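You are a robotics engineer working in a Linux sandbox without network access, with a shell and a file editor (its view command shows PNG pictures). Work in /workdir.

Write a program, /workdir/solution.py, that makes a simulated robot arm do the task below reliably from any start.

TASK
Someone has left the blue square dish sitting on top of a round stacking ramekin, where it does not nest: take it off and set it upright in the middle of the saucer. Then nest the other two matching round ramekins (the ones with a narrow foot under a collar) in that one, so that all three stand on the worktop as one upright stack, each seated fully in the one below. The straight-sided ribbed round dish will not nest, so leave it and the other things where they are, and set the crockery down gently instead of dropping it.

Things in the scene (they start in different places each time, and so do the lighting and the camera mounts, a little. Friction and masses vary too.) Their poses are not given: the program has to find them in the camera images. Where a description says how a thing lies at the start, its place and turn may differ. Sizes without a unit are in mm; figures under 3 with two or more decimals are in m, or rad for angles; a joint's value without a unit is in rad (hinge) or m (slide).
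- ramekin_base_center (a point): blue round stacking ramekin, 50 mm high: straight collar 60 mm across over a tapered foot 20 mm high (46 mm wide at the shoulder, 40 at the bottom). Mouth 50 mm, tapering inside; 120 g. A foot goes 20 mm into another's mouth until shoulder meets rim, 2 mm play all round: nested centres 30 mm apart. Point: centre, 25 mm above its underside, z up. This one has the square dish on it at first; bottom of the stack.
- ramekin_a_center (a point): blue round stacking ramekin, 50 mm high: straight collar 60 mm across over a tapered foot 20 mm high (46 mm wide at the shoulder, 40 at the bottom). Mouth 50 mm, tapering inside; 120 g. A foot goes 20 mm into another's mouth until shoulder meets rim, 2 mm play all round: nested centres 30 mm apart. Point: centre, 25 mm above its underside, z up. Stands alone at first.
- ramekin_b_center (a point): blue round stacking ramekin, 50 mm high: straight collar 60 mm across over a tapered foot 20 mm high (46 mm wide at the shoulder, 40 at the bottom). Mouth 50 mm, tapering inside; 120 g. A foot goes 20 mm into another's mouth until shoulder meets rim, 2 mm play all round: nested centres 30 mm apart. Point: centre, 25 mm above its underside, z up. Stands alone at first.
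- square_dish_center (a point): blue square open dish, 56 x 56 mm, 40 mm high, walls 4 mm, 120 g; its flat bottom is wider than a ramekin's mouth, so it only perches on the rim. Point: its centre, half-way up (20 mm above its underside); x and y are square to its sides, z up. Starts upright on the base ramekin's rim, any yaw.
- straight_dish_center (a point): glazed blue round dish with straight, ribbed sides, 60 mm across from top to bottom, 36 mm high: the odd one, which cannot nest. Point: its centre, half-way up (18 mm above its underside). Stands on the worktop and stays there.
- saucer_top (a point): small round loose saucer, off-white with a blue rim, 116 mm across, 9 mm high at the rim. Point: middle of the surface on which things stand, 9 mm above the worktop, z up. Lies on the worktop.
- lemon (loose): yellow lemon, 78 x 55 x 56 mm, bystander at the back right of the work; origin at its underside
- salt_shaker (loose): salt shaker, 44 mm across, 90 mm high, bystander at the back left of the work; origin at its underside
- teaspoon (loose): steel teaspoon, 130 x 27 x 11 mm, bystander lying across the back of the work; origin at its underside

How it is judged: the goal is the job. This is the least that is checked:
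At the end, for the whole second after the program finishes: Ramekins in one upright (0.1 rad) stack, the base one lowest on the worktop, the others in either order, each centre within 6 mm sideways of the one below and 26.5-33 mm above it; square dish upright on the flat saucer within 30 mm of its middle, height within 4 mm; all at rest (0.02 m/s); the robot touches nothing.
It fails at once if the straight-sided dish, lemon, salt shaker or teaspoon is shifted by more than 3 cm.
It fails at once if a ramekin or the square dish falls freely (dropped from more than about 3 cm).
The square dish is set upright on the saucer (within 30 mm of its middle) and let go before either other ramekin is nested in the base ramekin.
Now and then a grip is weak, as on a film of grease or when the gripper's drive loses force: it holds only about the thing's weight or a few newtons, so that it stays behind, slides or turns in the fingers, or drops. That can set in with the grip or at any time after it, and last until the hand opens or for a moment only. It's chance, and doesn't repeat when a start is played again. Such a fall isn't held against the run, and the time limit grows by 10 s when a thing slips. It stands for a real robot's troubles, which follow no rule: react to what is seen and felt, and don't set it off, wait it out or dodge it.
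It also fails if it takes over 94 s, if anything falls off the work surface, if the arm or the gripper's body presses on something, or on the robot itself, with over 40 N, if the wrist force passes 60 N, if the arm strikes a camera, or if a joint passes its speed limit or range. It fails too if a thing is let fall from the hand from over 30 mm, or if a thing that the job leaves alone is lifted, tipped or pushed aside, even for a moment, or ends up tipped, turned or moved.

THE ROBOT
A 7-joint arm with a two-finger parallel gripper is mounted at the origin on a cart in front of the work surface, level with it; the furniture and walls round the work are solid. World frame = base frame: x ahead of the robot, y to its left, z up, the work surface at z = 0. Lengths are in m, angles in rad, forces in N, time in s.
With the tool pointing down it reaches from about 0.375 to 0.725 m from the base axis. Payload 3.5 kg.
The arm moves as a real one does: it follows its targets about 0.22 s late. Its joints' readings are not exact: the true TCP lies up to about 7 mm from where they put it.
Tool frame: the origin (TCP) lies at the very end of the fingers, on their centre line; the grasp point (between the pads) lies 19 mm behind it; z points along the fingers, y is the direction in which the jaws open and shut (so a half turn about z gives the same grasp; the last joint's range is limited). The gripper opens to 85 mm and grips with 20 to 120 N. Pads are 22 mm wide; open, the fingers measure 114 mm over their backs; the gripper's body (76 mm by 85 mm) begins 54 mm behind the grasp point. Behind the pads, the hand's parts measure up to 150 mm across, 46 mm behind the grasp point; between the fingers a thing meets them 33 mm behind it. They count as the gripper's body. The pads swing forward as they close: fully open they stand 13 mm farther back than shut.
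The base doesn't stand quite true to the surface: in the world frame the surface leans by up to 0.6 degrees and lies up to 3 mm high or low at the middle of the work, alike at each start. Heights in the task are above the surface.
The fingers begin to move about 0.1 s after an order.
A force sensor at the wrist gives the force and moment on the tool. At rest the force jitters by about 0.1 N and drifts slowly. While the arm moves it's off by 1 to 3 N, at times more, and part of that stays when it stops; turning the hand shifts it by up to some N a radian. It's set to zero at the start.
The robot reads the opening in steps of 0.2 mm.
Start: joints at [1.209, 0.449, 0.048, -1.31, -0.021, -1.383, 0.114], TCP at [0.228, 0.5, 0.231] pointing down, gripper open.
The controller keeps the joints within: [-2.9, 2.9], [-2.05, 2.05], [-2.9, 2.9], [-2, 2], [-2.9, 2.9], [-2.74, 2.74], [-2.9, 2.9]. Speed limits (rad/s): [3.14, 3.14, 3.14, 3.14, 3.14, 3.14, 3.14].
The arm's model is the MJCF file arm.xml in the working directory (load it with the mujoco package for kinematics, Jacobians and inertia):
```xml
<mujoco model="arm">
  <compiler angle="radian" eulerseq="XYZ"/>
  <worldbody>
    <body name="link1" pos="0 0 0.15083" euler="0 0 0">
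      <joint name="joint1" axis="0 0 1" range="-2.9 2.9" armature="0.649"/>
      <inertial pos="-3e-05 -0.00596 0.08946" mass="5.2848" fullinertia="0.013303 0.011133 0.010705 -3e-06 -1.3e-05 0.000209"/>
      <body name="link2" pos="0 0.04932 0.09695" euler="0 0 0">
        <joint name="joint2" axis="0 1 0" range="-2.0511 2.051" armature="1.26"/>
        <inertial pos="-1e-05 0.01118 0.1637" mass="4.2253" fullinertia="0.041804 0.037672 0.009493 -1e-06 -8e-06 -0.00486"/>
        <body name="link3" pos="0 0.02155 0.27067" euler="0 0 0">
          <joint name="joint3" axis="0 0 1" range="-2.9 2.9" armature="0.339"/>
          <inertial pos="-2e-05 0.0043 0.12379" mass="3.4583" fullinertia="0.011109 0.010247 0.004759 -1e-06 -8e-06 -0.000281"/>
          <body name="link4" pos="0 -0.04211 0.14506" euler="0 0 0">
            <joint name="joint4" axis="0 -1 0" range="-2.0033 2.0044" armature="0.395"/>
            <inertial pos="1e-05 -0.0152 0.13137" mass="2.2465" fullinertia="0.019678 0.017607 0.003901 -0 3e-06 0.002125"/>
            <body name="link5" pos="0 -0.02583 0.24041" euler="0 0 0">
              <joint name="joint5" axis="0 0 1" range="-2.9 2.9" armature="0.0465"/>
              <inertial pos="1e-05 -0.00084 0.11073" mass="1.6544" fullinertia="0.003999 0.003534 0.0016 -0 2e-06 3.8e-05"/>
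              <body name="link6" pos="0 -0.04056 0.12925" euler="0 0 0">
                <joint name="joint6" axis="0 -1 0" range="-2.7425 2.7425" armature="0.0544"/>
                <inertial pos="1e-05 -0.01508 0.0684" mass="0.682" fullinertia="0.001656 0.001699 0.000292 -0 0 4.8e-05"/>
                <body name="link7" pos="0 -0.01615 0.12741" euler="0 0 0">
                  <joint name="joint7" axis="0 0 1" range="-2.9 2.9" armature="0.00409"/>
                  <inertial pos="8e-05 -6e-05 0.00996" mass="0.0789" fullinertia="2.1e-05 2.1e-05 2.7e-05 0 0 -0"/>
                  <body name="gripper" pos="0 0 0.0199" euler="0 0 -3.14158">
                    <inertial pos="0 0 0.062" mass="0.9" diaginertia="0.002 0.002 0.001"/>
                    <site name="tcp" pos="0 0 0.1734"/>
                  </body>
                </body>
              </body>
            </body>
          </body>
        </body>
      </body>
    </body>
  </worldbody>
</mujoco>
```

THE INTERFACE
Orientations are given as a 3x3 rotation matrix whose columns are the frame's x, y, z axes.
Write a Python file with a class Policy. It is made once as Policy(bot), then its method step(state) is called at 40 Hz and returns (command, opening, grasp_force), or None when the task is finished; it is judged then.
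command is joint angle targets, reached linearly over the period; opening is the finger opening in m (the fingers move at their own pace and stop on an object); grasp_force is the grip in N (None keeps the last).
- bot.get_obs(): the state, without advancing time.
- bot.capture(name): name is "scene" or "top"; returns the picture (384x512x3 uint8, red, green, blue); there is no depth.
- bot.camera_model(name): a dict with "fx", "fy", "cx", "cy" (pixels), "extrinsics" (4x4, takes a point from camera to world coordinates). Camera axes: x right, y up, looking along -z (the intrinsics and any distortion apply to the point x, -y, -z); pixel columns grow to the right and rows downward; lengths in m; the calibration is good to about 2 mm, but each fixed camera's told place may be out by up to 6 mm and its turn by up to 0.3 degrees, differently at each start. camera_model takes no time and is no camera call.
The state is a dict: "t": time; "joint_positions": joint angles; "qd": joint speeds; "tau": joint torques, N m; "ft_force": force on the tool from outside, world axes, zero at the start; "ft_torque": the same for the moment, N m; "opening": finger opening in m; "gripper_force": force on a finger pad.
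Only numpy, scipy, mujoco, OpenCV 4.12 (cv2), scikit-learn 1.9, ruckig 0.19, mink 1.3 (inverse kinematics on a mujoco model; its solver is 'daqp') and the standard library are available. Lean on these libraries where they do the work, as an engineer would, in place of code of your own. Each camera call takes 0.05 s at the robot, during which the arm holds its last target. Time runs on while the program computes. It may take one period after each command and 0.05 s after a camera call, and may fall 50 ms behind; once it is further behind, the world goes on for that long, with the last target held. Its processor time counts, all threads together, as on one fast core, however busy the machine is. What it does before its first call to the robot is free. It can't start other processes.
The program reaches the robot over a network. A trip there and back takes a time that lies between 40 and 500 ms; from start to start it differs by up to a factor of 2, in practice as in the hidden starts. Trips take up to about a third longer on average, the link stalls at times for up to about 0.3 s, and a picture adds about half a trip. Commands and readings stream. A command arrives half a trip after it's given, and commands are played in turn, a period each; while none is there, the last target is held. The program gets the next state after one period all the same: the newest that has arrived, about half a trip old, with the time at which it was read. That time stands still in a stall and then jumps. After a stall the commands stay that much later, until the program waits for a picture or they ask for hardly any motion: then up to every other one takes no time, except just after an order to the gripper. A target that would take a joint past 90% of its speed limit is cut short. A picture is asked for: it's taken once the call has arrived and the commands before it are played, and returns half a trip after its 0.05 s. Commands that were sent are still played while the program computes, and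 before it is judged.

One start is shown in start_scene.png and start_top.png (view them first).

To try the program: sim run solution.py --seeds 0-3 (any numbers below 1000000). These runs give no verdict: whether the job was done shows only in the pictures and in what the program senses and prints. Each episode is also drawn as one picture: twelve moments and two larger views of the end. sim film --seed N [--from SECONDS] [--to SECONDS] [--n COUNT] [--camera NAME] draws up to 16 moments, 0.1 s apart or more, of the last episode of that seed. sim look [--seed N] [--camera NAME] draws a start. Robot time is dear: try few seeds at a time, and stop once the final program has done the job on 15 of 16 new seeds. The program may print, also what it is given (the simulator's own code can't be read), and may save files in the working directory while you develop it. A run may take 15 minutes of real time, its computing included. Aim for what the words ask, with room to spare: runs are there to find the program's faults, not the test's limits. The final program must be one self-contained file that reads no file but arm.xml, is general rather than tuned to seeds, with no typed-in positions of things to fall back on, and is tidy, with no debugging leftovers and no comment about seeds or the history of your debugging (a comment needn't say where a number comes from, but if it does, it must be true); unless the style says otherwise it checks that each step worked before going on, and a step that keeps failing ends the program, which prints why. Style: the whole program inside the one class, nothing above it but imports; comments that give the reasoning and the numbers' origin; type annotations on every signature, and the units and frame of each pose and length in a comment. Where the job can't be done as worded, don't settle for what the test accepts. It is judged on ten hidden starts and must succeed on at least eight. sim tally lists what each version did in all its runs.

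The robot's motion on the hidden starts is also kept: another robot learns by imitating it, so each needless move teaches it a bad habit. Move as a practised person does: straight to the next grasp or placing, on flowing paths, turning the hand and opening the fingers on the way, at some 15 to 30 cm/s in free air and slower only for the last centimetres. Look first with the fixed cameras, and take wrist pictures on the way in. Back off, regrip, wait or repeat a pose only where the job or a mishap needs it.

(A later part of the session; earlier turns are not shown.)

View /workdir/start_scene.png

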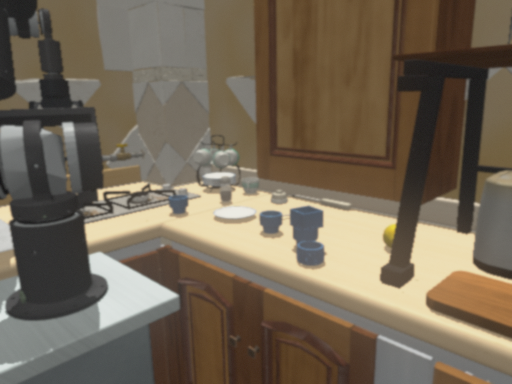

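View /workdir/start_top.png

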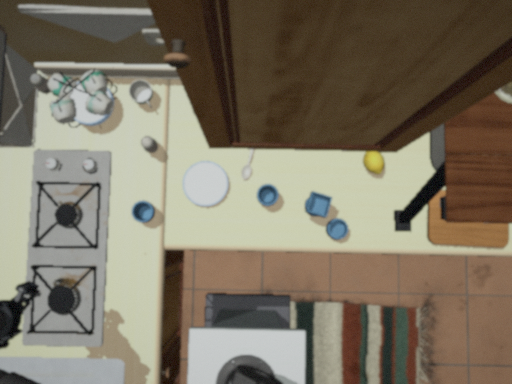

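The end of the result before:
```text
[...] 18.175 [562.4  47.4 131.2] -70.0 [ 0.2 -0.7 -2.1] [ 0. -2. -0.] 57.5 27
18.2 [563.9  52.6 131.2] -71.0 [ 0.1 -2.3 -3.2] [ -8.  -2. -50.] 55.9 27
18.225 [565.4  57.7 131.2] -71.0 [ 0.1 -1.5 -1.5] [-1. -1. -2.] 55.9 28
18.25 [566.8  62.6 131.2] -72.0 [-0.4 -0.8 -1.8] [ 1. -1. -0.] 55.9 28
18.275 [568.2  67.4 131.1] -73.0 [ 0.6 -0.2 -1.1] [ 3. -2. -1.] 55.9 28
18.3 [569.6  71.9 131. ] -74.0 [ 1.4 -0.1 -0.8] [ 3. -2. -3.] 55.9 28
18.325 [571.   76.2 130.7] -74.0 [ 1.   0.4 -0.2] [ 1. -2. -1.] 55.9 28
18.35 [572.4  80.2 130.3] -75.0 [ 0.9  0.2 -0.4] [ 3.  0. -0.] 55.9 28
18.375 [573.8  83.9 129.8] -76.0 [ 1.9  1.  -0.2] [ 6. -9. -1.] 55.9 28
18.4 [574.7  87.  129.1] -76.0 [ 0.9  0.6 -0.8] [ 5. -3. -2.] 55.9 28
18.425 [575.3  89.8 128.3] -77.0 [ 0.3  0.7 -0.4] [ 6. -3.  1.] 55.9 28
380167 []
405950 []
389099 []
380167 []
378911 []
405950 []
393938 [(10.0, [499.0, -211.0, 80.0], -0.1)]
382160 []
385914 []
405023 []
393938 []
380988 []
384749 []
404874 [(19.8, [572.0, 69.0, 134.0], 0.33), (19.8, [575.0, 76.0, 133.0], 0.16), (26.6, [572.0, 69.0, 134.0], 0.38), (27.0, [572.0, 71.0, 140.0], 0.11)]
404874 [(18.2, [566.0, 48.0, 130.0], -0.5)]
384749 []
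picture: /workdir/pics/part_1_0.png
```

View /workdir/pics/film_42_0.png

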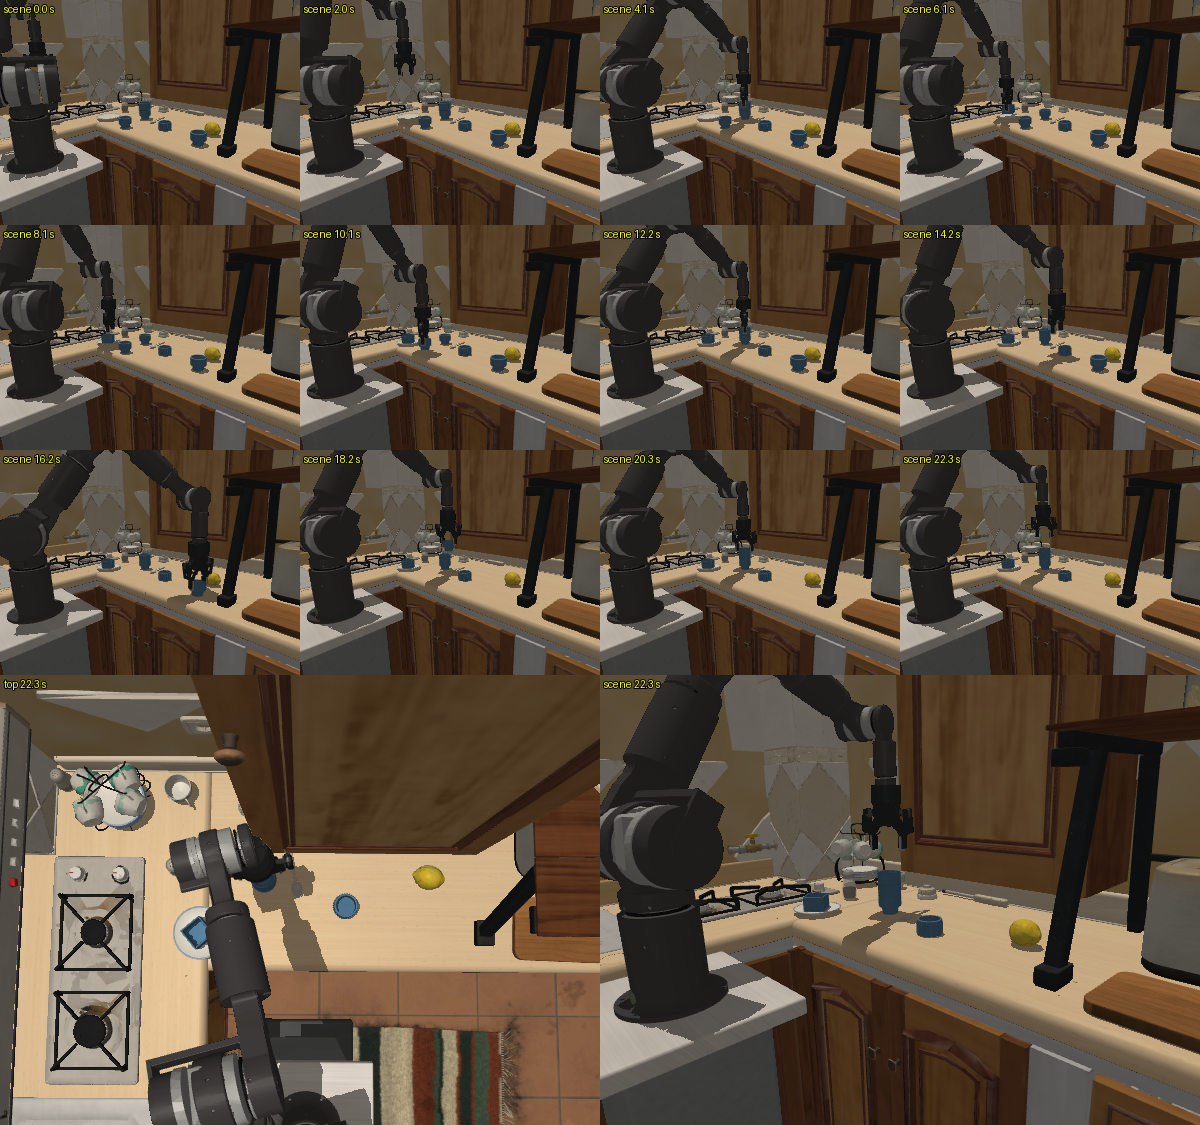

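```bash
cd /workdir; sim run solution.py --seeds 100-103 | grep -v picture; sim run solution.py --seeds 104-107 | grep -v picture
cat > dev/ends.py <<'E'
import cv2,glob,sys,os,numpy as np
ims=[]
for s in range(int(sys.argv[1]),int(sys.argv[2])+1):
    im=cv2.imread(max(glob.glob(f'pics/film_*_{s}.png'),key=os.path.getmtime))[675:]
    a=np.hstack([im[130:330,110:510],cv2.resize(im[160:320,760:1080],(400,200),interpolation=cv2.INTER_CUBIC)]); cv2.putText(a,str(s),(5,20),0,.7,(0,0,255),2); ims.append(a)
cv2.imwrite('dev/m.png',np.vstack([np.hstack(ims[i:i+2]) for i in range(0,len(ims),2)]))
E
python dev/ends.py 100 107
```

View /workdir/dev/m.png

```text
seed 100: ran (22.31 s, 0.12 s of it while the program computed)
  peaks (forces smoothed over 0.04 s; joint_speed as a share of its limit): {'wrist_N': 12.73, 'joint_speed': 0.27}
  printed:
    Done at 21.0 s
seed 101: ran (25.0 s, 0.16 s of it while the program computed)
  peaks (forces smoothed over 0.04 s; joint_speed as a share of its limit): {'wrist_N': 15.19, 'joint_speed': 0.2}
  printed:
    Done at 23.7 s
seed 102: ran (21.81 s, 0.13 s of it while the program computed)
  peaks (forces smoothed over 0.04 s; joint_speed as a share of its limit): {'wrist_N': 22.35, 'joint_speed': 0.19}
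  printed:
    Done at 20.5 s
seed 103: ran (23.88 s, 0.14 s of it while the program computed)
  peaks (forces smoothed over 0.04 s; joint_speed as a share of its limit): {'wrist_N': 14.05, 'joint_speed': 0.32}
  printed:
    Done at 22.6 s
4 run
seed 104: ran (25.49 s, 0.12 s of it while the program computed)
  peaks (forces smoothed over 0.04 s; joint_speed as a share of its limit): {'wrist_N': 14.04, 'joint_speed': 0.37}
  printed:
    10.4 s: lost track of the ramekin
    Done at 24.2 s
seed 105: ran (24.6 s, 0.12 s of it while the program computed)
  peaks (forces smoothed over 0.04 s; joint_speed as a share of its limit): {'wrist_N': 12.52, 'joint_speed': 0.63}
  printed:
    Done at 23.3 s
seed 106: ran (27.17 s, 0.12 s of it while the program computed)
  peaks (forces smoothed over 0.04 s; joint_speed as a share of its limit): {'wrist_N': 14.31, 'joint_speed': 0.37}
  printed:
    10.6 s: lost track of the ramekin
    Done at 25.8 s
seed 107: ran (23.47 s, 0.13 s of it while the program computed)
  peaks (forces smoothed over 0.04 s; joint_speed as a share of its limit): {'wrist_N': 13.23, 'joint_speed': 0.19}
  printed:
    Done at 22.1 s
4 run
```

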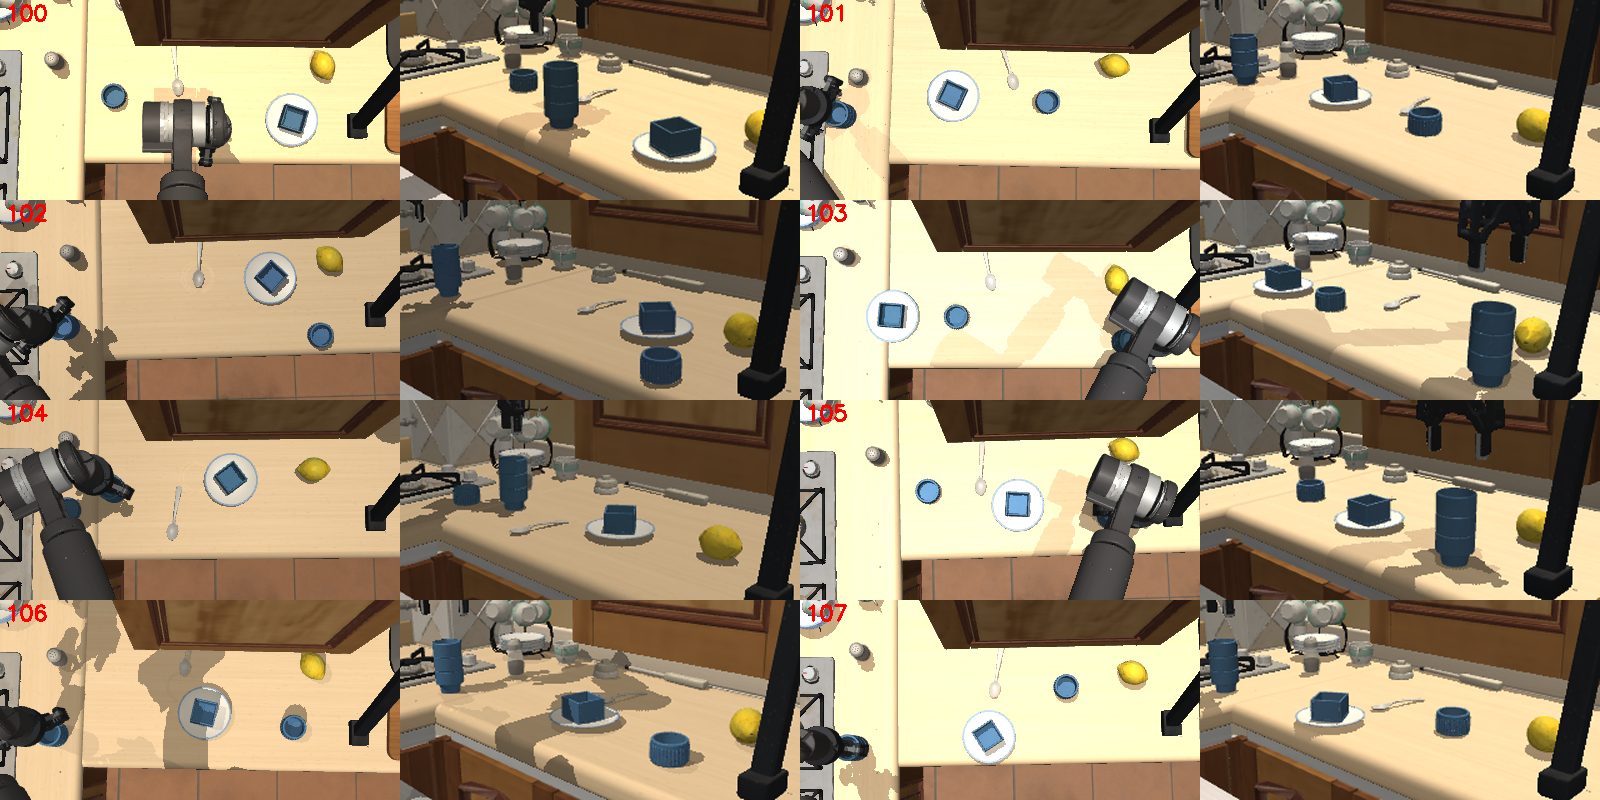

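```bash
cd /workdir; ls; ls pics | tail -20; sim tally | tail -20; sim look --seed 104 --camera top; sim film --seed 104 --from 8.5 --to 14 --n 12
```

```text
arm.xml
dev
pics
solution.py
start_scene.png
start_top.png
film_40_15.png
film_41_0.png
film_42_0.png
film_43_15.png
film_47_100.png
film_47_101.png
film_47_102.png
film_47_103.png
film_51_104.png
film_51_105.png
film_51_106.png
film_51_107.png
look_1.png
look_2.png
look_3.png
look_4.png
look_5.png
look_6.png
part_0_10.png
part_1_0.png
versions 1-1: 2 runs
version 2, dev/probe.py: 12 runs, on seeds 2-13; peak wrist force 0 N, highest fall 0 mm, largest shift of a thing to be left alone 0 mm
version 3, dev/explore.py: 1 runs, on seeds 0; peak wrist force 1 N, highest fall 0 mm, largest shift of a thing to be left alone 0 mm
version 4, dev/touch.py: 2 runs, on seeds 0,4; peak wrist force 21 N, highest fall 0 mm, largest shift of a thing to be left alone 0 mm
version 5, dev/traced.py: 2 runs, on seeds 1-2; peak wrist force 15 N, highest fall 0 mm, largest shift of a thing to be left alone 0 mm
version 6, dev/traced.py: 6 runs, on seeds 3-8; peak wrist force 23 N, highest fall 0 mm, largest shift of a thing to be left alone 0 mm
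version 7, dev/traced.py: 4 runs, on seeds 6-9; peak wrist force 15 N, highest fall 0 mm, largest shift of a thing to be left alone 0 mm
version 8, dev/traced.py: 4 runs, on seeds 10-13; peak wrist force 20 N, highest fall 61 mm, largest shift of a thing to be left alone 0 mm
version 9, dev/traced.py: 4 runs, on seeds 0,10,14-15; peak wrist force 11 N, highest fall 0 mm, largest shift of a thing to be left alone 0 mm
version 10, dev/traced.py: 4 runs, on seeds 0,10,14-15; peak wrist force 47 N, highest fall 757 mm, largest shift of a thing to be left alone 64 mm
version 11, dev/traced.py: 1 runs, on seeds 0; peak wrist force 12 N, highest fall 0 mm, largest shift of a thing to be left alone 0 mm
version 12, dev/traced.py: 1 runs, on seeds 15; peak wrist force 20 N, highest fall 1 mm, largest shift of a thing to be left alone 0 mm
version 13, solution.py as it stands: 8 runs, on seeds 100-107; peak wrist force 22 N, highest fall 0 mm, largest shift of a thing to be left alone 0 mm
picture: /workdir/pics/look_7.png
picture: /workdir/pics/part_2_104.png
```

View /workdir/pics/part_2_104.png

```bash
cd /workdir; cat solution.py
```

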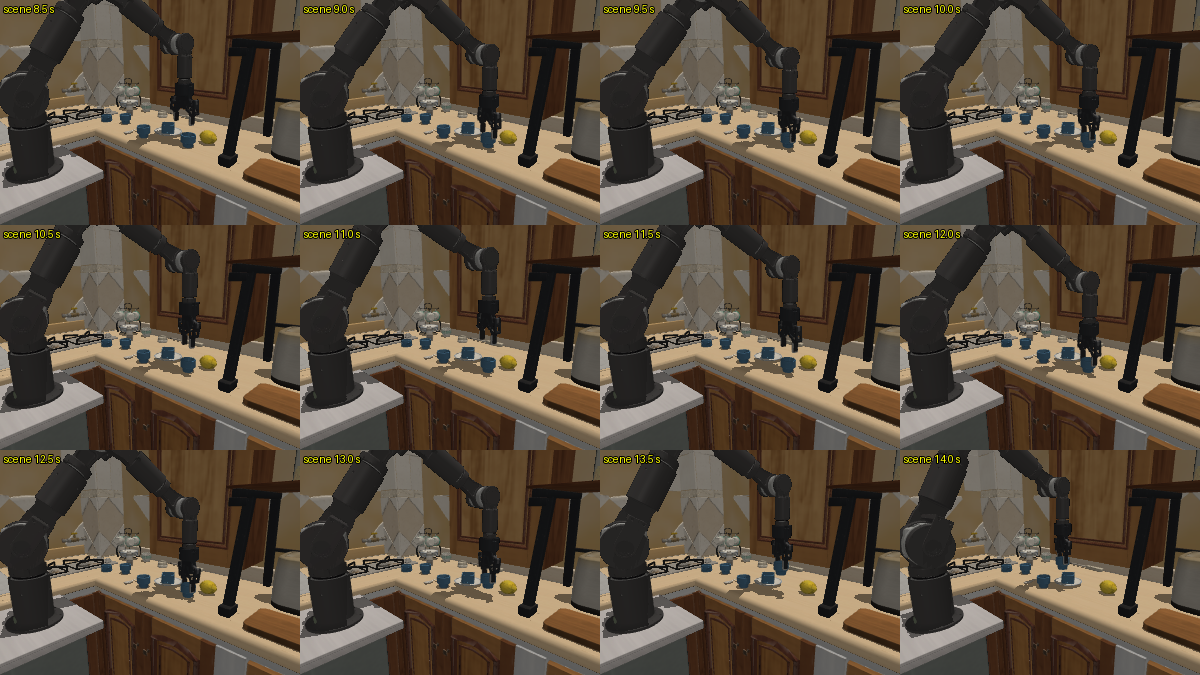

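```text
from collections.abc import Generator
from types import SimpleNamespace
from typing import Any

import cv2
import mink
import mujoco
import numpy as np
from ruckig import InputParameter, Ruckig, Trajectory
from scipy.optimize import least_squares
from scipy.spatial.transform import Rotation
from scipy.special import expit


class Policy:
    """Moves the square dish to the saucer, then nests two ramekins in the one that was under it.

    The crockery is found by fitting its known outlines to the blue in both pictures. The
    cameras' told poses and the arm's readings can disagree by more than the 5 mm by which a
    foot may miss a mouth, so the cameras are tied to the arm by sighting the arm itself.
    Every set-down ends by touch, and is checked in later pictures.

    Units are m, rad, N and s, and the frame is the world frame, unless a comment says
    otherwise. Pixels are (column, row).
    A *pose* is (x, y, z, yaw) of the TCP, tool pointing down; yaw is the jaw axis's heading.
    A *thing* has a kind, pos (the middle of its underside) and rot (3x3, thing to world).
    A *view* is a picture with what is derived from it, and the arm's posture at that moment.
    Methods that move the arm are generators that yield once a control period.
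    """

    PERIOD = 0.025  # s

    # Outlines from the task's sizes, as convex pieces: (sides, z low, radius, z high, radius),
    # m in the thing's frame. The square's radius reaches its corners.
    SHAPES = {
        "ramekin": ((24, 0.0, 0.020, 0.020, 0.023), (24, 0.020, 0.030, 0.050, 0.030)),
        "straight": ((24, 0.0, 0.029, 0.036, 0.029),),  # ribbed, so it looks a little slimmer
        "square": ((4, 0.0, 0.0396, 0.040, 0.0396),),
    }
    HEIGHT = {"ramekin": 0.050, "straight": 0.036, "square": 0.040}  # m
    RADIUS = {"ramekin": 0.030, "straight": 0.030, "square": 0.040}  # m, of the footprint
    WIDTH = 0.057  # m: the opening reads 55 to 60 mm on the dish or on a ramekin
    # TCP above the underside when gripped, m. At these widths the fingertips end some 5 mm
    # short of the TCP, so they hold the collar alone and stay clear of the rim below.
    GRIP_HEIGHT = {"ramekin": 0.021, "square": 0.010}
    NEST_STEP = 0.030  # m between nested ramekins
    SAUCER_RADIUS, SAUCER_HEIGHT = 0.058, 0.009  # m

    # True joint angles less their readings, rad: fitted to sightings of the arm and its load in
    # many pictures. They come to 5 mm at the TCP; sighting the arm takes out most of any rest.
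    JOINT_OFFSETS = np.array([3.5, -4.5, 1.9, -3.2, 8.0, -1.9, 0.0]) * 1e-3

    # The fixed furniture, m. The worktop is z = a + b x + c y, fitted to fingertip touches;
    # the wall cupboard's corner and the shelf's side were triangulated from the two cameras.
    WORKTOP = (0.0009, -0.0009, 0.0028)
    CUPBOARD = (0.636, 0.105)  # its front's x and its left side's y; it hangs down to z = 0.105
    SHELF_Y = -0.40
    AREA = ((0.36, 0.68), (-0.39, 0.39))  # x and y of the bare worktop, from shelf to hob

    SHRINK = 0.6  # pixels by which the blue falls short of the true outline, fitted in pictures

    OPEN = 0.082  # m: 11 mm to spare on each side of a ramekin
    GRIP_FORCE = 25.0  # N: ample for 120 g, and a jammed load slides before the wrist's limit
    FREE_SPEED, CARRY_SPEED, LIFT_SPEED = 0.30, 0.22, 0.18  # m/s
    # The arm is stiff and late: touching the worktop at 8 mm/s peaks at about 20 N.
    ENTRY_SPEED, TOUCH_SPEED = 0.035, 0.008  # m/s
    TOUCH_FORCE = 2.0  # N over the empty hand's reading; a hanging load reads 1.2 N under it
    BUMP_FORCE = 12.0  # N: well above the sensor's 1 to 3 N error in fast motion
    CLEARANCE = 0.013  # m kept from whatever the hand or its load passes
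    SAG = 0.008  # m more under a load, which may have slid down in the fingers unnoticed
    TRIES = 4  # for each thing, before giving up

    def __init__(self, bot: Any) -> None:
        self.model = mujoco.MjModel.from_xml_path("arm.xml")
        self.target = mink.Configuration(self.model)
        self.sensed = mink.Configuration(self.model)
        self.tool_task = mink.FrameTask("tcp", "site", position_cost=1.0, orientation_cost=0.3)
        self.elbow_task = mink.PostureTask(self.model, cost=np.array([0, 0, 0.05, 0, 0, 0, 0]))
        self.limits = [mink.ConfigurationLimit(self.model, min_distance_from_limits=0.012)]
        self.corners = {kind: [self._frustum(*piece) for piece in pieces]
                        for kind, pieces in self.SHAPES.items()}

        self.bot = bot
        self.held: SimpleNamespace | None = None
        self.hold = np.zeros(3)  # the held thing's underside, m in the tool frame
        self.tare = 0.0  # N: the upward force that the empty hand last read
        self.press = np.zeros(6)  # force (N) and moment (N m) of the last touch
        self._sense(bot.get_obs())
        self.target.update(self.sensed.q)
        self.pose = self.actual.copy()  # the commanded pose
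        self.opening = self.OPEN  # the commanded opening, m
        self.told = {name: bot.camera_model(name) for name in ("top", "scene")}
        self.cameras = self._cameras(np.zeros(12))
        self.first: dict[str, SimpleNamespace] = {}  # each camera's first view
        self.ties: list[tuple] = []  # (top pixel, scene pixel, height in m) of one point
        self.marks: list[tuple] = []  # (camera, point on the arm, pixel, weights in 1/pixel)
        # All the blue crockery. The survey also sets base, dish, ramekins (the other two), saucer
        # (the middle of its flat, m) and bystanders.
        self.things: list[SimpleNamespace] = []
        self.job = self._work()

    def step(self, state: dict) -> tuple[np.ndarray, float, float] | None:
        """One period: joint targets (rad), opening (m) and grip (N), or None at the end."""
        self._sense(state)
        try:
            next(self.job)
        except StopIteration:
            return None
        except RuntimeError as reason:
            print(f"Stopped at {state['t']:.1f} s: {reason}")
            return None
        return self._joints(), self.opening, self.GRIP_FORCE

    # ------------------------------------------------------------------ the job

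    def _work(self) -> Generator[None, None, None]:
        """Do whatever the last look says is left, so that a mishap needs no plan of its own."""
        self._survey()
        while True:
            thing = self._next_thing()
            if thing is None:
                yield from self._withdraw()
                yield from self._recover(self._misplaced(self._look("scene")))
                if self._next_thing() is None:
                    print(f"Done at {self.state['t']:.1f} s")
                    return
                continue
            thing.tries += 1
            if thing.tries > self.TRIES:
                raise RuntimeError(f"the {thing.kind} is not in place after {self.TRIES} tries")
            lost = yield from self._pick(thing)
            if not lost:
                lost = yield from self._place(thing)
            yield from self._recover(lost)

    def _stack(self) -> list[SimpleNamespace]:
        """The base ramekin and those seated in it, lowest first."""
        stack = [self.base]
        for thing in sorted(self.ramekins, key=lambda t: t.pos[2]):
            gap = thing.pos - stack[-1].pos  # m; one that is caught stands too high
            if (thing is not self.held and np.hypot(*gap[:2]) < 0.008
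                    and abs(gap[2] - self.NEST_STEP) < 0.003):
                stack.append(thing)
        return stack

    def _next_thing(self) -> SimpleNamespace | None:
        """The dish first; then a ramekin caught on the stack, else the one that saves travel."""
        off = self.dish.pos - self.saucer  # m; within 15 mm even its corners are on the flat
        if np.hypot(*off[:2]) > 0.015 or abs(off[2]) > 0.004:
            return self.dish
        seated = [id(t) for t in self._stack()]
        loose = [t for t in self.ramekins if id(t) not in seated]

        def rank(thing: SimpleNamespace) -> tuple[bool, float]:
            from_base = np.hypot(*(thing.pos - self.base.pos)[:2])  # m
            return from_base > 0.05, np.hypot(*(thing.pos - self.pose[:3])[:2]) - from_base

        return min(loose, key=rank, default=None)

    def _pick(self, thing: SimpleNamespace) -> Generator[None, None, list]:
        """Grip the thing from above. Returns the things that are not where they were thought."""
        self.opening, thing.placed = self.OPEN, False
        rise = np.array([0, 0, self.GRIP_HEIGHT[thing.kind]])  # m
        if thing.kind == "square":
            yaws = np.arctan2(thing.rot[1, 0], thing.rot[0, 0]) + np.arange(-6, 7) * np.pi / 2
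        else:
            yaws = self._any_yaw()
        if self.marks:
            arrived = yield from self._travel(thing.pos + rise, yaws, thing)
        else:
            # The first approach sights the arm just before the fingers pass the rim.
            above = np.array([0, 0, self.HEIGHT[thing.kind] + self.CLEARANCE])  # m
            arrived = yield from self._travel(thing.pos + above, yaws, thing, thing.pos + rise)
            yield from self._settle(0.003, 0.010)
            self._sight_arm([self._look("top"), self._look("scene")])
            if not self.marks:
                raise RuntimeError("the cameras cannot find the arm")
            arrived = arrived and (yield from self._travel(thing.pos + rise, self.pose[3:], thing))
        thing.origin = SimpleNamespace(kind=thing.kind, pos=thing.pos.copy(), rot=thing.rot)
        if not arrived:
            return [thing]
        yield from self._settle(0.002, 0.003)

        # The arm stands still while the fingers close, so these pictures cost no motion.
        self.opening, self.tare = 0.0, self.state["ft_force"][2]
        yield
        top, scene = self._look("top"), self._look("scene")
        self._sight_arm([top, scene])
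        self._update(top, skip=thing)
        lost = self._misplaced(scene)
        for _ in range(40):  # 1 s: the fingers' whole stroke takes 0.7 s
            if self.state["gripper_force"] > 0.5 * self.GRIP_FORCE:
                break
            yield
        if abs(self.state["opening"] - self.WIDTH) > 0.005:
            lost.append(thing)
        if not lost:
            # Closing has centred it along the jaw axis; across that it is where it was seen.
            across = self._tool(self.actual[3])[:, 0]
            self.hold = np.array([(thing.pos - self.actual[:3]) @ across, 0.0,
                                  self.actual[2] - thing.pos[2]])
            self.held = thing
        return lost

    def _place(self, thing: SimpleNamespace) -> Generator[None, None, list]:
        """Set the held thing on the saucer or in the stack. Returns it in a list if that fails."""
        gap = yield from (self._set_down(self.saucer) if thing is self.dish else self._nest())
        if gap is None:
            return [thing]
        yield from self._release()
        thing.placed = True
        # Support that came too late was not the seat; a look will say where it stands.
        return [thing] if gap < -0.004 else []

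    def _set_down(self, spot: np.ndarray) -> Generator[None, None, float | None]:
        """Carry the load to a flat spot (m) and feel for it.

        Returns how far above the spot it found support (m), or None if it found none.
        """
        if not (yield from self._travel(spot + [0, 0, self.CLEARANCE], self._any_yaw())):
            return None
        gap = yield from self._lower(spot)
        if gap is not None:
            self.hold[2] += max(gap, 0.0)  # early contact: it had slid down in the fingers
        return gap

    def _nest(self) -> Generator[None, None, float | None]:
        """Carry the held ramekin to the stack and feel for its seat; returns as _set_down does."""
        stack = self._stack()
        top = stack[-1]
        seat = top.pos + [0, 0, self.NEST_STEP]
        above = top.pos + [0, 0, self.HEIGHT["ramekin"] + self.CLEARANCE]
        if not (yield from self._travel(above, self._any_yaw(), top)):
            return None
        yield from self._settle(0.004, 0.030)  # the rest of the lag dies away before the rim
        for _ in range(3):
            gap = yield from self._lower(seat)
            if gap is None:
                return None
            # A foot on the rim stops 20 mm short, but so may one that slid down in the fingers.
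            if gap > 0.010:
                gap -= self._sag(self._look("scene"))
            if gap <= 0.010:
                if gap > -0.004:  # seated: so it is at the seat's height, and over the stack
                    self.hold[2] += gap
                    for thing in stack:
                        thing.pos[:2] = self.held.pos[:2]
                return gap
            # The rim meets the foot on the side away from the mouth's middle, 5 mm off or more.
            seat[:2] -= 0.005 * self._press_direction()
            if not (yield from self._follow(self._ramp(self.pose, 0.007))):
                return None
            yield from self._settle(0.003, 0.002)
        return None

    def _lower(self, seat: np.ndarray) -> Generator[None, None, float | None]:
        """Lower the load's underside toward the seat (m), and past it if need be, until it touches.

        Returns how far above the seat that was (m), or None if the load is gone.
        """
        goal = seat - self._tool(self.pose[3]) @ self.hold  # of the TCP
        readings: list[np.ndarray] = []
        clock, stale, speed = self.state["t"], 0, 0.0
        while self._holding() and self.actual[2] > self._worktop(seat) + 0.003:
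            stale = stale + 1 if self.state["t"] == clock else 0
            clock = self.state["t"]
            readings.append(np.r_[self.state["ft_force"], self.state["ft_torque"]])
            # The sensor's zero wanders, so the touch is taken against 0.1 to 0.4 s before.
            self.press = readings[-1] - np.median(readings[-16:-4] or readings[:1], axis=0)
            pushes = np.array(readings[-6:])[:, 2] - self.tare  # N
            # A weak grip cannot press, but past the seat it is enough that the weight is gone.
            if pushes[-1] > self.TOUCH_FORCE or (self.actual[2] < goal[2] - 0.002
                                                 and pushes.mean() > 0.0):
                break
            if stale < 2:  # never press on blind through a stall of the link
                left = self.pose[2] - goal[2] - 0.0005  # m before the creep
                limit = np.clip(7.0 * left, self.TOUCH_SPEED, self.ENTRY_SPEED)
                speed = min(speed + 0.3 * self.PERIOD, limit)  # at most 0.3 m/s^2 faster
                self.pose[2] -= speed * self.PERIOD
                self.pose[:2] += 0.25 * (goal[:2] - self.pose[:2])
            yield
        # The command runs ahead of the arm: take that back, or the push would go on growing.
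        self.pose[2] = self.actual[2] + 0.0005
        return self.actual[2] - goal[2] if self._holding() else None
< truncated lines 285-766 >
...pixels[~self._hidden(view, pivot)[pixels[:, 1], pixels[:, 0]]]
            patches.append((view.name, pixels.astype(float), self._draw(view.name, others, pixels),
                            view.cover[pixels[:, 1], pixels[:, 0]]))

        # One unit of either unknown moves the outline by about a pixel: 2.5 mm or 0.08 rad.
        def moved(x: np.ndarray) -> list[SimpleNamespace]:
            turn = cv2.Rodrigues(0.08 * x[len(shifts):] @ turns)[0]
            centre = pivot + 0.0025 * x[:len(shifts)] @ shifts
            return [SimpleNamespace(**{**vars(t), "pos": centre + turn @ (t.pos - pivot),
                                       "rot": turn @ t.rot}) for t in group]

        def misfit(x: np.ndarray) -> np.ndarray:
            things = moved(x)
            wrong = [np.maximum(self._draw(name, things, pixels), rest) - seen
                     for name, pixels, rest, seen in patches]
            return np.concatenate([0.1 * x, *wrong])  # the weak pull keeps a hidden group still

        unmoved = np.zeros(len(shifts) + len(turns))
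        fit = least_squares(misfit, unmoved, ftol=2e-3, max_nfev=15)
        gain = sum(((rest - seen) ** 2).sum() for _, _, rest, seen in patches) - 2 * fit.cost
        # A pixel of outline that faces a shift adds about 0.3 to the curvature: ask for ten.
        slopes = fit.jac[:, :len(shifts)]
        curvature = np.linalg.eigvalsh(slopes.T @ slopes)[0]
        return SimpleNamespace(group=moved(fit.x), shift=0.0025 * fit.x[:len(shifts)] @ shifts,
                               start=(misfit(unmoved) ** 2).sum() / size,
                               misfit=2 * fit.cost / size, gain=gain,
                               sure=curvature > 3.0 and gain > 0.15 * size)

    @staticmethod
    def _adopt(group: list[SimpleNamespace], fit: SimpleNamespace) -> None:
        """Give the group the poses of its fitted copies."""
        for thing, moved in zip(group, fit.group):
            thing.pos, thing.rot = moved.pos, moved.rot

    def _blobs(self, mask: np.ndarray, least: int) -> list[SimpleNamespace]:
        """The top view's blobs of at least so many pixels, largest first: each one's middle (m),
        how square it is (0 for a disc, 0.43 for a square) and the yaw of its sides (rad)."""
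        _, labels, stats, _ = cv2.connectedComponentsWithStats(mask.astype(np.uint8))
        blobs = []
        for label in 1 + np.argsort(-stats[1:, cv2.CC_STAT_AREA]):
            if stats[label, cv2.CC_STAT_AREA] >= least:
                pixels = np.argwhere(labels == label)[:, ::-1]
                points = self._unproject(self.cameras["top"], pixels, 0.035)
                spokes = (points - points.mean(0)) @ [1, 1j, 0]
                corners = (spokes ** 4).sum() / (np.abs(spokes) ** 4).sum()
                blobs.append(SimpleNamespace(pos=points.mean(0), square=abs(corners),
                                             yaw=np.angle(-corners) / 4))
        return blobs

    def _survey(self) -> None:
        """Find and name everything from the first two pictures."""
        top, scene = self._look("top"), self._look("scene")
        level, upright = np.eye(3)[:2], [0, 0, 1.0]
        blobs = self._blobs(top.cover > 0.5, 220)[:4]  # a ramekin fills about 400 pixels
        if len(blobs) < 4:
            raise RuntimeError(f"only {len(blobs)} of the 4 blue items are in sight")
        *rounds, square = sorted(blobs, key=lambda blob: blob.square)
        self.base = self._thing("ramekin", square.pos)
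        self.dish = self._thing("square", square.pos, self.HEIGHT["ramekin"], square.yaw)
        tower = [self.base, self.dish]
        self._adopt(tower, self._fit([top], tower, level, upright))

        singles, offset = self._name_rounds([blob.pos for blob in rounds], top, scene)
        self.ramekins = [t for t in singles if t.kind == "ramekin"]
        self.things = tower + singles
        self._find_rest(top)

        # Points seen by both cameras tie them together: roughly at first, then one by one.
        groups = [tower] + [[thing] for thing in singles]
        points = [self._middle(group[-1]) for group in groups]
        self.ties = [(self._project(self.cameras["top"], point),
                      self._project(self.cameras["scene"], point) + offset, point[2])
                     for point in points]
        self._calibrate()
        # The dish need not sit centrally: the side view shows by how much it is off.
        across = self._sideways(self.base.pos)
        under, over = (self._fit([scene], [t], [across, upright]) for t in tower)
        if under.sure and over.sure:
            self.base.pos += across * ((under.shift - over.shift) @ across)
        self._adopt([self.dish], self._fit([top], [self.dish], level, upright))
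        self.ties = []
        for group in groups:
            point = self._middle(group[-1])
            fit = self._fit([scene], group, [self._sideways(point), upright])
            if fit.sure:
                seen = self._project(self.cameras["scene"], point + fit.shift)
                self.ties.append((self._project(self.cameras["top"], point), seen, point[2]))
        self._calibrate()

    def _name_rounds(self, spots: list[np.ndarray], top: SimpleNamespace,
                     scene: SimpleNamespace) -> tuple[list[SimpleNamespace], np.ndarray]:
        """The three round things at the spots (m), and by how many pixels the side view is off.

        From the side the straight dish is lower and has no foot; from above it is a little
        smaller. Judging all three together names even one that is hidden from the side.
        """
        fits = [{kind: self._fit([top], [self._thing(kind, spot)], np.eye(3)[:2])
                 for kind in ("ramekin", "straight")} for spot in spots]
        flat = self._project(self.cameras["scene"], np.array(spots + [self.dish.pos]))
        low, high = flat.min(0).astype(int) - 32, flat.max(0).astype(int) + 32
        pixels = np.mgrid[low[1]:high[1], low[0]:high[0]][::-1].reshape(2, -1).T
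        slack = 10  # pixels: both cameras' errors at their worst
        seen = scene.cover[low[1] - slack:high[1] + slack, low[0] - slack:high[0] + slack]
        guesses = []
        for odd in range(3):
            chosen = [both["straight" if i == odd else "ramekin"] for i, both in enumerate(fits)]
            singles = [fit.group[0] for fit in chosen]
            drawn = self._draw("scene", [self.base, self.dish] + singles, pixels)
            wrong, _, place, _ = cv2.minMaxLoc(cv2.matchTemplate(
                seen.astype(np.float32), drawn.reshape(high[1] - low[1], -1).astype(np.float32),
                cv2.TM_SQDIFF))
            # The top view's pixels count five times: it has no clutter behind the crockery.
            wrong -= 5 * sum(fit.gain for fit in chosen)
            guesses.append((wrong, singles, np.array(place) - slack))
        return min(guesses, key=lambda guess: guess[0])[1:]

    def _find_rest(self, top: SimpleNamespace) -> None:
        """Find the saucer, and the two bystanders that are tall enough to be in the way."""
        cell = 0.002  # m: the grid of a plan of the worktop
        x, y = np.mgrid[slice(*self.AREA[0], cell), slice(*self.AREA[1], cell)]
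        plans = []
        for z in (self.SAUCER_HEIGHT, 0.04):
            at = self._project(self.cameras["top"], np.stack([x, y, np.full_like(x, z)], -1))
            _, green, blue = cv2.split(cv2.remap(cv2.GaussianBlur(top.image, (0, 0), 0.7),
                                                 at.astype(np.float32), None, cv2.INTER_LINEAR))
            yellow = (green - blue) / (green + blue + 20)
            plans.append(yellow - np.median(yellow))

        # The saucer may be as bright as the worktop, but it is less yellow all round its rim.
        rows, columns = np.nonzero((x < self.CUPBOARD[0] - 0.03) & (x > self.AREA[0][0] + 0.04))
        steps = np.array([np.subtract(*(plans[0][
            np.clip(rows + round(radius / cell * np.cos(a)), 0, x.shape[0] - 1),
            np.clip(columns + round(radius / cell * np.sin(a)), 0, x.shape[1] - 1)]
            for radius in (self.SAUCER_RADIUS + 0.009, self.SAUCER_RADIUS)))  # m: off it, on it
            for a in np.linspace(0, 2 * np.pi, 24, endpoint=False)])
        score = np.sort(steps, axis=0)[3:14].mean(0)  # the weaker half, so a mere arc loses
        best = score.argmax()
        if score[best] < 0.01:
            raise RuntimeError("the saucer is not in sight")
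        spot = np.array([x[rows[best], 0], y[0, columns[best]]])
        self.saucer = np.r_[spot, self._worktop(spot) + self.SAUCER_HEIGHT]

        # At the back, the lemon is the yellowest patch on the right, and the salt shaker the
        # greyest and darkest on the left. Each is kept as x, y, radius and top, m.
        free = (x > 0.53) & (np.hypot(x - spot[0], y - spot[1]) > self.SAUCER_RADIUS + 0.02)
        for thing in self.things:
            free &= np.hypot(x - thing.pos[0], y - thing.pos[1]) > 0.06
        patches = cv2.GaussianBlur(plans[1], (0, 0), 0.008 / cell)
        lemon = np.where(free & (y < -0.1) & (x < self.CUPBOARD[0] - 0.01), patches, -1).argmax()
        patches += 0.08 * cv2.GaussianBlur(green / np.median(green), (0, 0), 0.008 / cell)
        salt = np.where(free & (y > 0.2) & (y < 0.36), patches, np.inf).argmin()
        self.bystanders = [(x.flat[lemon], y.flat[lemon], 0.039, 0.056),
                           (x.flat[salt], y.flat[salt], 0.028, 0.090),
                           (*spot, self.SAUCER_RADIUS, self.saucer[2])]

    def _update(self, top: SimpleNamespace, skip: SimpleNamespace | None = None) -> None:
        """Refit the stack and the loose ramekins, as far as the top view shows them.

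        skip is a thing that is lost or being gripped.
        """
        stack = [t for t in self._stack() if t is not skip]
        groups = [[t] for t in self.ramekins if not any(t is s for s in stack + [skip])]
        if skip is not self.dish:  # else the dish may still cover it
            groups.append(stack)
        for group in groups:
            others = [t for t in self.things if not any(t is s for s in group + [skip])]
            fit = self._fit([top], group, np.eye(3)[:2], (), others)
            if fit.sure and fit.misfit < 0.06:
                self._adopt(group, fit)

    def _misplaced(self, scene: SimpleNamespace) -> list[SimpleNamespace]:
        """The dish and the stack's top ramekin, if set down but seen not to be in place."""
        wrong = []
        for thing in (self.dish, self._stack()[-1]):
            if thing.placed:
                fit = self._fit([scene], [thing], [self._sideways(thing.pos), [0, 0, 1.0]])
                # Wrong if it fits nowhere near, or fits much better somewhere else.
                if fit.misfit > 0.25 or (np.linalg.norm(fit.shift) > 0.009
                                         and fit.start - fit.misfit > 0.08):
                    wrong.append(thing)
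        return wrong

    def _sag(self, scene: SimpleNamespace) -> float:
        """How far (m) the load is seen to have slid down in the fingers; allows for it too."""
        fit = self._fit([scene], [self.held], [self._sideways(self.held.pos), [0, 0, 1.0]])
        # Less than 4 mm may be the side view's own error.
        sag = -fit.shift[2] if fit.sure and fit.misfit < 0.1 and fit.shift[2] < -0.004 else 0.0
        self.hold[2] += sag
        return sag

    def _search(self, thing: SimpleNamespace, top: SimpleNamespace, scene: SimpleNamespace) -> bool:
        """Look for a lost thing in both views; True if it is found, and its pose updated."""
        others = [t for t in self.things if t is not thing]
        stack = [t for t in self._stack() if t is not thing]
        seat = self._thing(thing.kind, stack[-1].pos, len(stack) * self.NEST_STEP)
        # If it stayed behind or slid into its seat, the side view is proof enough.
        for guess in [thing.origin] + [seat] * (thing.kind == "ramekin"):
            fit = self._fit([scene], [guess], [self._sideways(guess.pos), [0, 0, 1.0]], (), others)
            # 20 pixels that nothing else explains will do, as others may stand behind it.
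            near = np.linalg.norm(fit.shift * [1, 1, 2]) < 0.005  # m; height also tells depth
            if near and fit.gain > 20 and fit.misfit < 0.07:
                thing.pos, thing.rot = guess.pos + fit.shift * [1, 1, 0], guess.rot
                return True

        # Otherwise it is the blue that nothing else explains, or lies on one of the others.
        pixels = np.argwhere(top.cover > 0.5)[:, ::-1]
        stray = np.zeros(top.cover.shape, bool)
        stray[tuple(pixels[self._draw("top", others, pixels) < 0.005].T[::-1])] = True
        blobs = self._blobs(stray, 100)[:2]
        standing = [self._thing(thing.kind, blob.pos, 0.0, blob.yaw) for blob in blobs]
        # Those on another start 15 mm below its rim (m), between nested and perched.
        standing += [self._thing(thing.kind, t.pos, t.pos[2] + self.HEIGHT[t.kind] - 0.015)
                     for t in others if t is stack[-1] or t.kind != "ramekin"]
        fallen = []
        for blob in blobs[:1]:
            # On its side, or for a ramekin upside down; the dish's outline is alike both ways up.
            lies = [(np.pi / 2, k * np.pi / 4) for k in range(8)] + [(np.pi, 0.0)]
            for tilt, yaw in lies[:4] if thing.kind == "square" else lies:
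                guess = self._thing(thing.kind, blob.pos, 0.028)  # m: its centre when lying
                guess.rot = Rotation.from_euler("yz", [tilt, yaw]).as_matrix()
                guess.pos -= guess.rot[:, 2] * self.HEIGHT[thing.kind] / 2
                fallen.append(guess)
        best = None
        for guesses in (standing, fallen):
            for guess in guesses:
                spins = guess.rot.T[:3 if thing.kind == "square" else 2]
                fit = self._fit([top, scene], [guess], np.eye(3), spins, others)
                # Things mostly land as they were held, so a later guess must do clearly better.
                if fit.sure and (best is None or fit.gain > 1.02 * best.gain):
                    best = fit
            if best is not None and best.misfit < 0.015:
                break
        if best is None or best.misfit > 0.03:
            return False
        self._adopt([thing], best)
        self._bed_down(thing)
        return True

    def _bed_down(self, thing: SimpleNamespace) -> None:
        """A thing seen nearly upright and nearly on the worktop or the saucer is exactly so."""
        on_saucer = np.hypot(*(thing.pos - self.saucer)[:2]) < self.SAUCER_RADIUS - 0.015
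        floor = self.saucer[2] if on_saucer else self._worktop(thing.pos)
        if thing.rot[2, 2] > 0.97 and abs(thing.pos[2] - floor) < 0.005:
            thing.pos = np.r_[self._middle(thing)[:2], floor]
            thing.rot = Rotation.from_euler("z", np.arctan2(*thing.rot[1::-1, 0])).as_matrix()
```

```bash
cd /workdir; sim run solution.py --seeds 108-111 | grep -v picture; python dev/ends.py 108 111; sim tally | tail -1
```

View /workdir/dev/m.png

```text
seed 108: ran (25.15 s, 0.12 s of it while the program computed)
  peaks (forces smoothed over 0.04 s; joint_speed as a share of its limit): {'wrist_N': 11.64, 'joint_speed': 0.25}
  printed:
    Done at 23.8 s
seed 109: ran (22.58 s, 0.12 s of it while the program computed)
  peaks (forces smoothed over 0.04 s; joint_speed as a share of its limit): {'wrist_N': 11.31, 'joint_speed': 0.23}
  printed:
    Done at 21.3 s
seed 110: ran (21.81 s, 0.12 s of it while the program computed)
  peaks (forces smoothed over 0.04 s; joint_speed as a share of its limit): {'wrist_N': 11.75, 'joint_speed': 0.22}
  printed:
    Done at 20.5 s
seed 111: ran (22.36 s, 0.14 s of it while the program computed)
  peaks (forces smoothed over 0.04 s; joint_speed as a share of its limit): {'wrist_N': 13.65, 'joint_speed': 0.26}
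  printed:
    Done at 21.0 s
4 run
version 13, solution.py as it stands: 12 runs, on seeds 100-111; peak wrist force 22 N, highest fall 0 mm, largest shift of a thing to be left alone 0 mm
```

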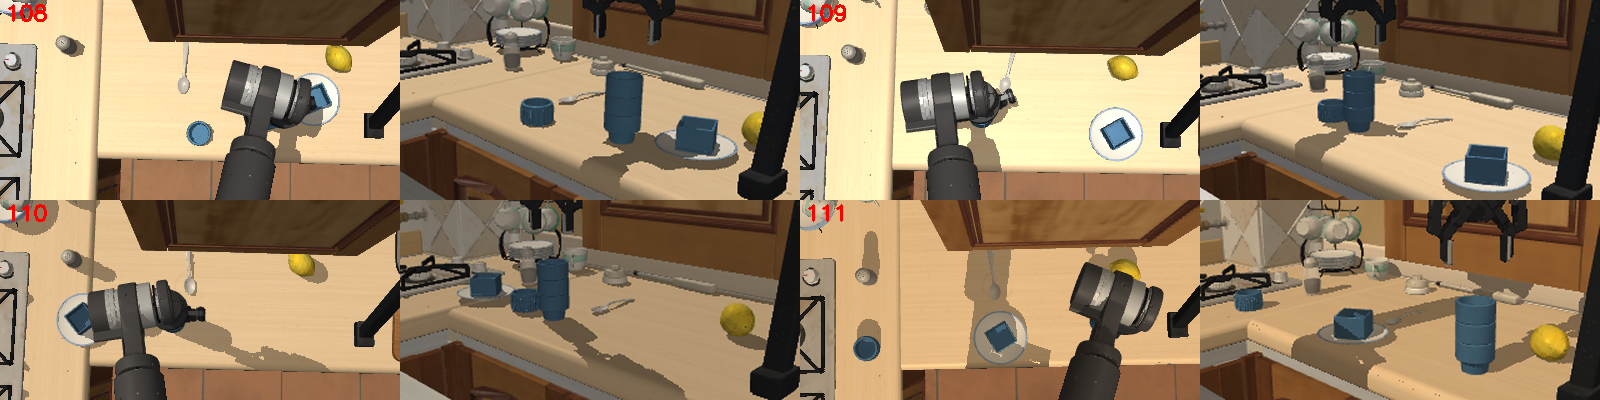

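```bash
cd /workdir; sim run solution.py --seeds 112-115 | grep -v picture; python dev/ends.py 112 115; sim tally | tail -1
```

View /workdir/dev/m.png

```text
seed 112: ran (23.27 s, 0.13 s of it while the program computed)
  peaks (forces smoothed over 0.04 s; joint_speed as a share of its limit): {'wrist_N': 13.06, 'joint_speed': 0.32}
  printed:
    Done at 21.9 s
seed 113: ran (24.2 s, 0.13 s of it while the program computed)
  peaks (forces smoothed over 0.04 s; joint_speed as a share of its limit): {'wrist_N': 12.17, 'joint_speed': 0.33}
  printed:
    Done at 22.9 s
seed 114: ran (21.7 s, 0.14 s of it while the program computed)
  peaks (forces smoothed over 0.04 s; joint_speed as a share of its limit): {'wrist_N': 21.29, 'joint_speed': 0.43}
  printed:
    Done at 20.4 s
seed 115: ran (28.25 s, 0.13 s of it while the program computed)
  peaks (forces smoothed over 0.04 s; joint_speed as a share of its limit): {'wrist_N': 13.92, 'joint_speed': 0.29}
  printed:
    19.1 s: lost track of the ramekin
    Done at 26.9 s
4 run
version 13, solution.py as it stands: 16 runs, on seeds 100-115; peak wrist force 22 N, highest fall 0 mm, largest shift of a thing to be left alone 0 mm
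```

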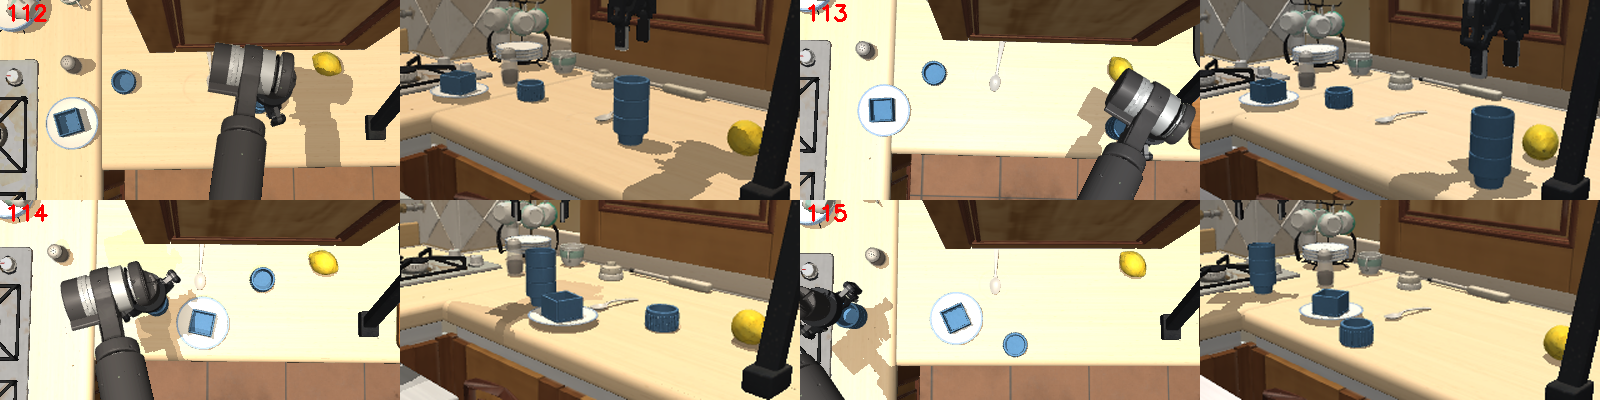

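```bash
cd /workdir; sim film --seed 115 --from 17.5 --to 23 --n 12; sim film --seed 106 --from 8.5 --to 14 --n 12; python - <<'E'
import cv2,glob,numpy as np
a=cv2.imread(sorted(glob.glob('pics/part_*_115.png'))[-1]);b=cv2.imread(sorted(glob.glob('pics/part_*_106.png'))[-1])
cv2.imwrite('dev/m.png',np.vstack([a,b]))
E
```

View /workdir/dev/m.png

```text
picture: /workdir/pics/part_3_115.png
picture: /workdir/pics/part_4_106.png
```

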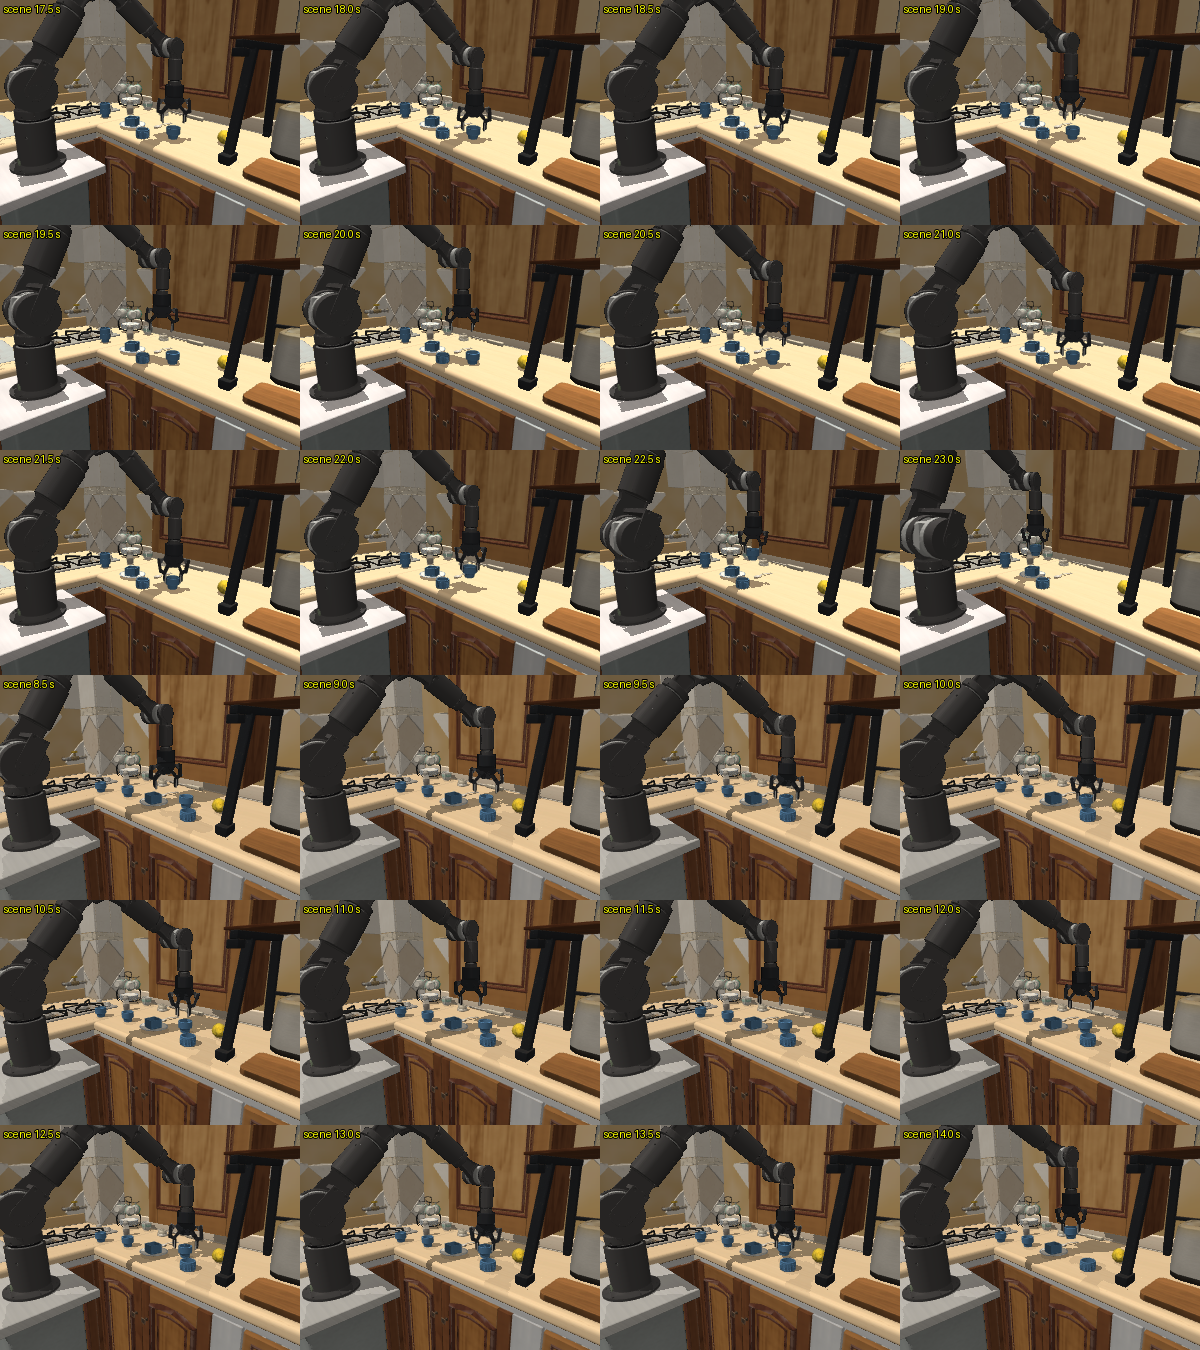

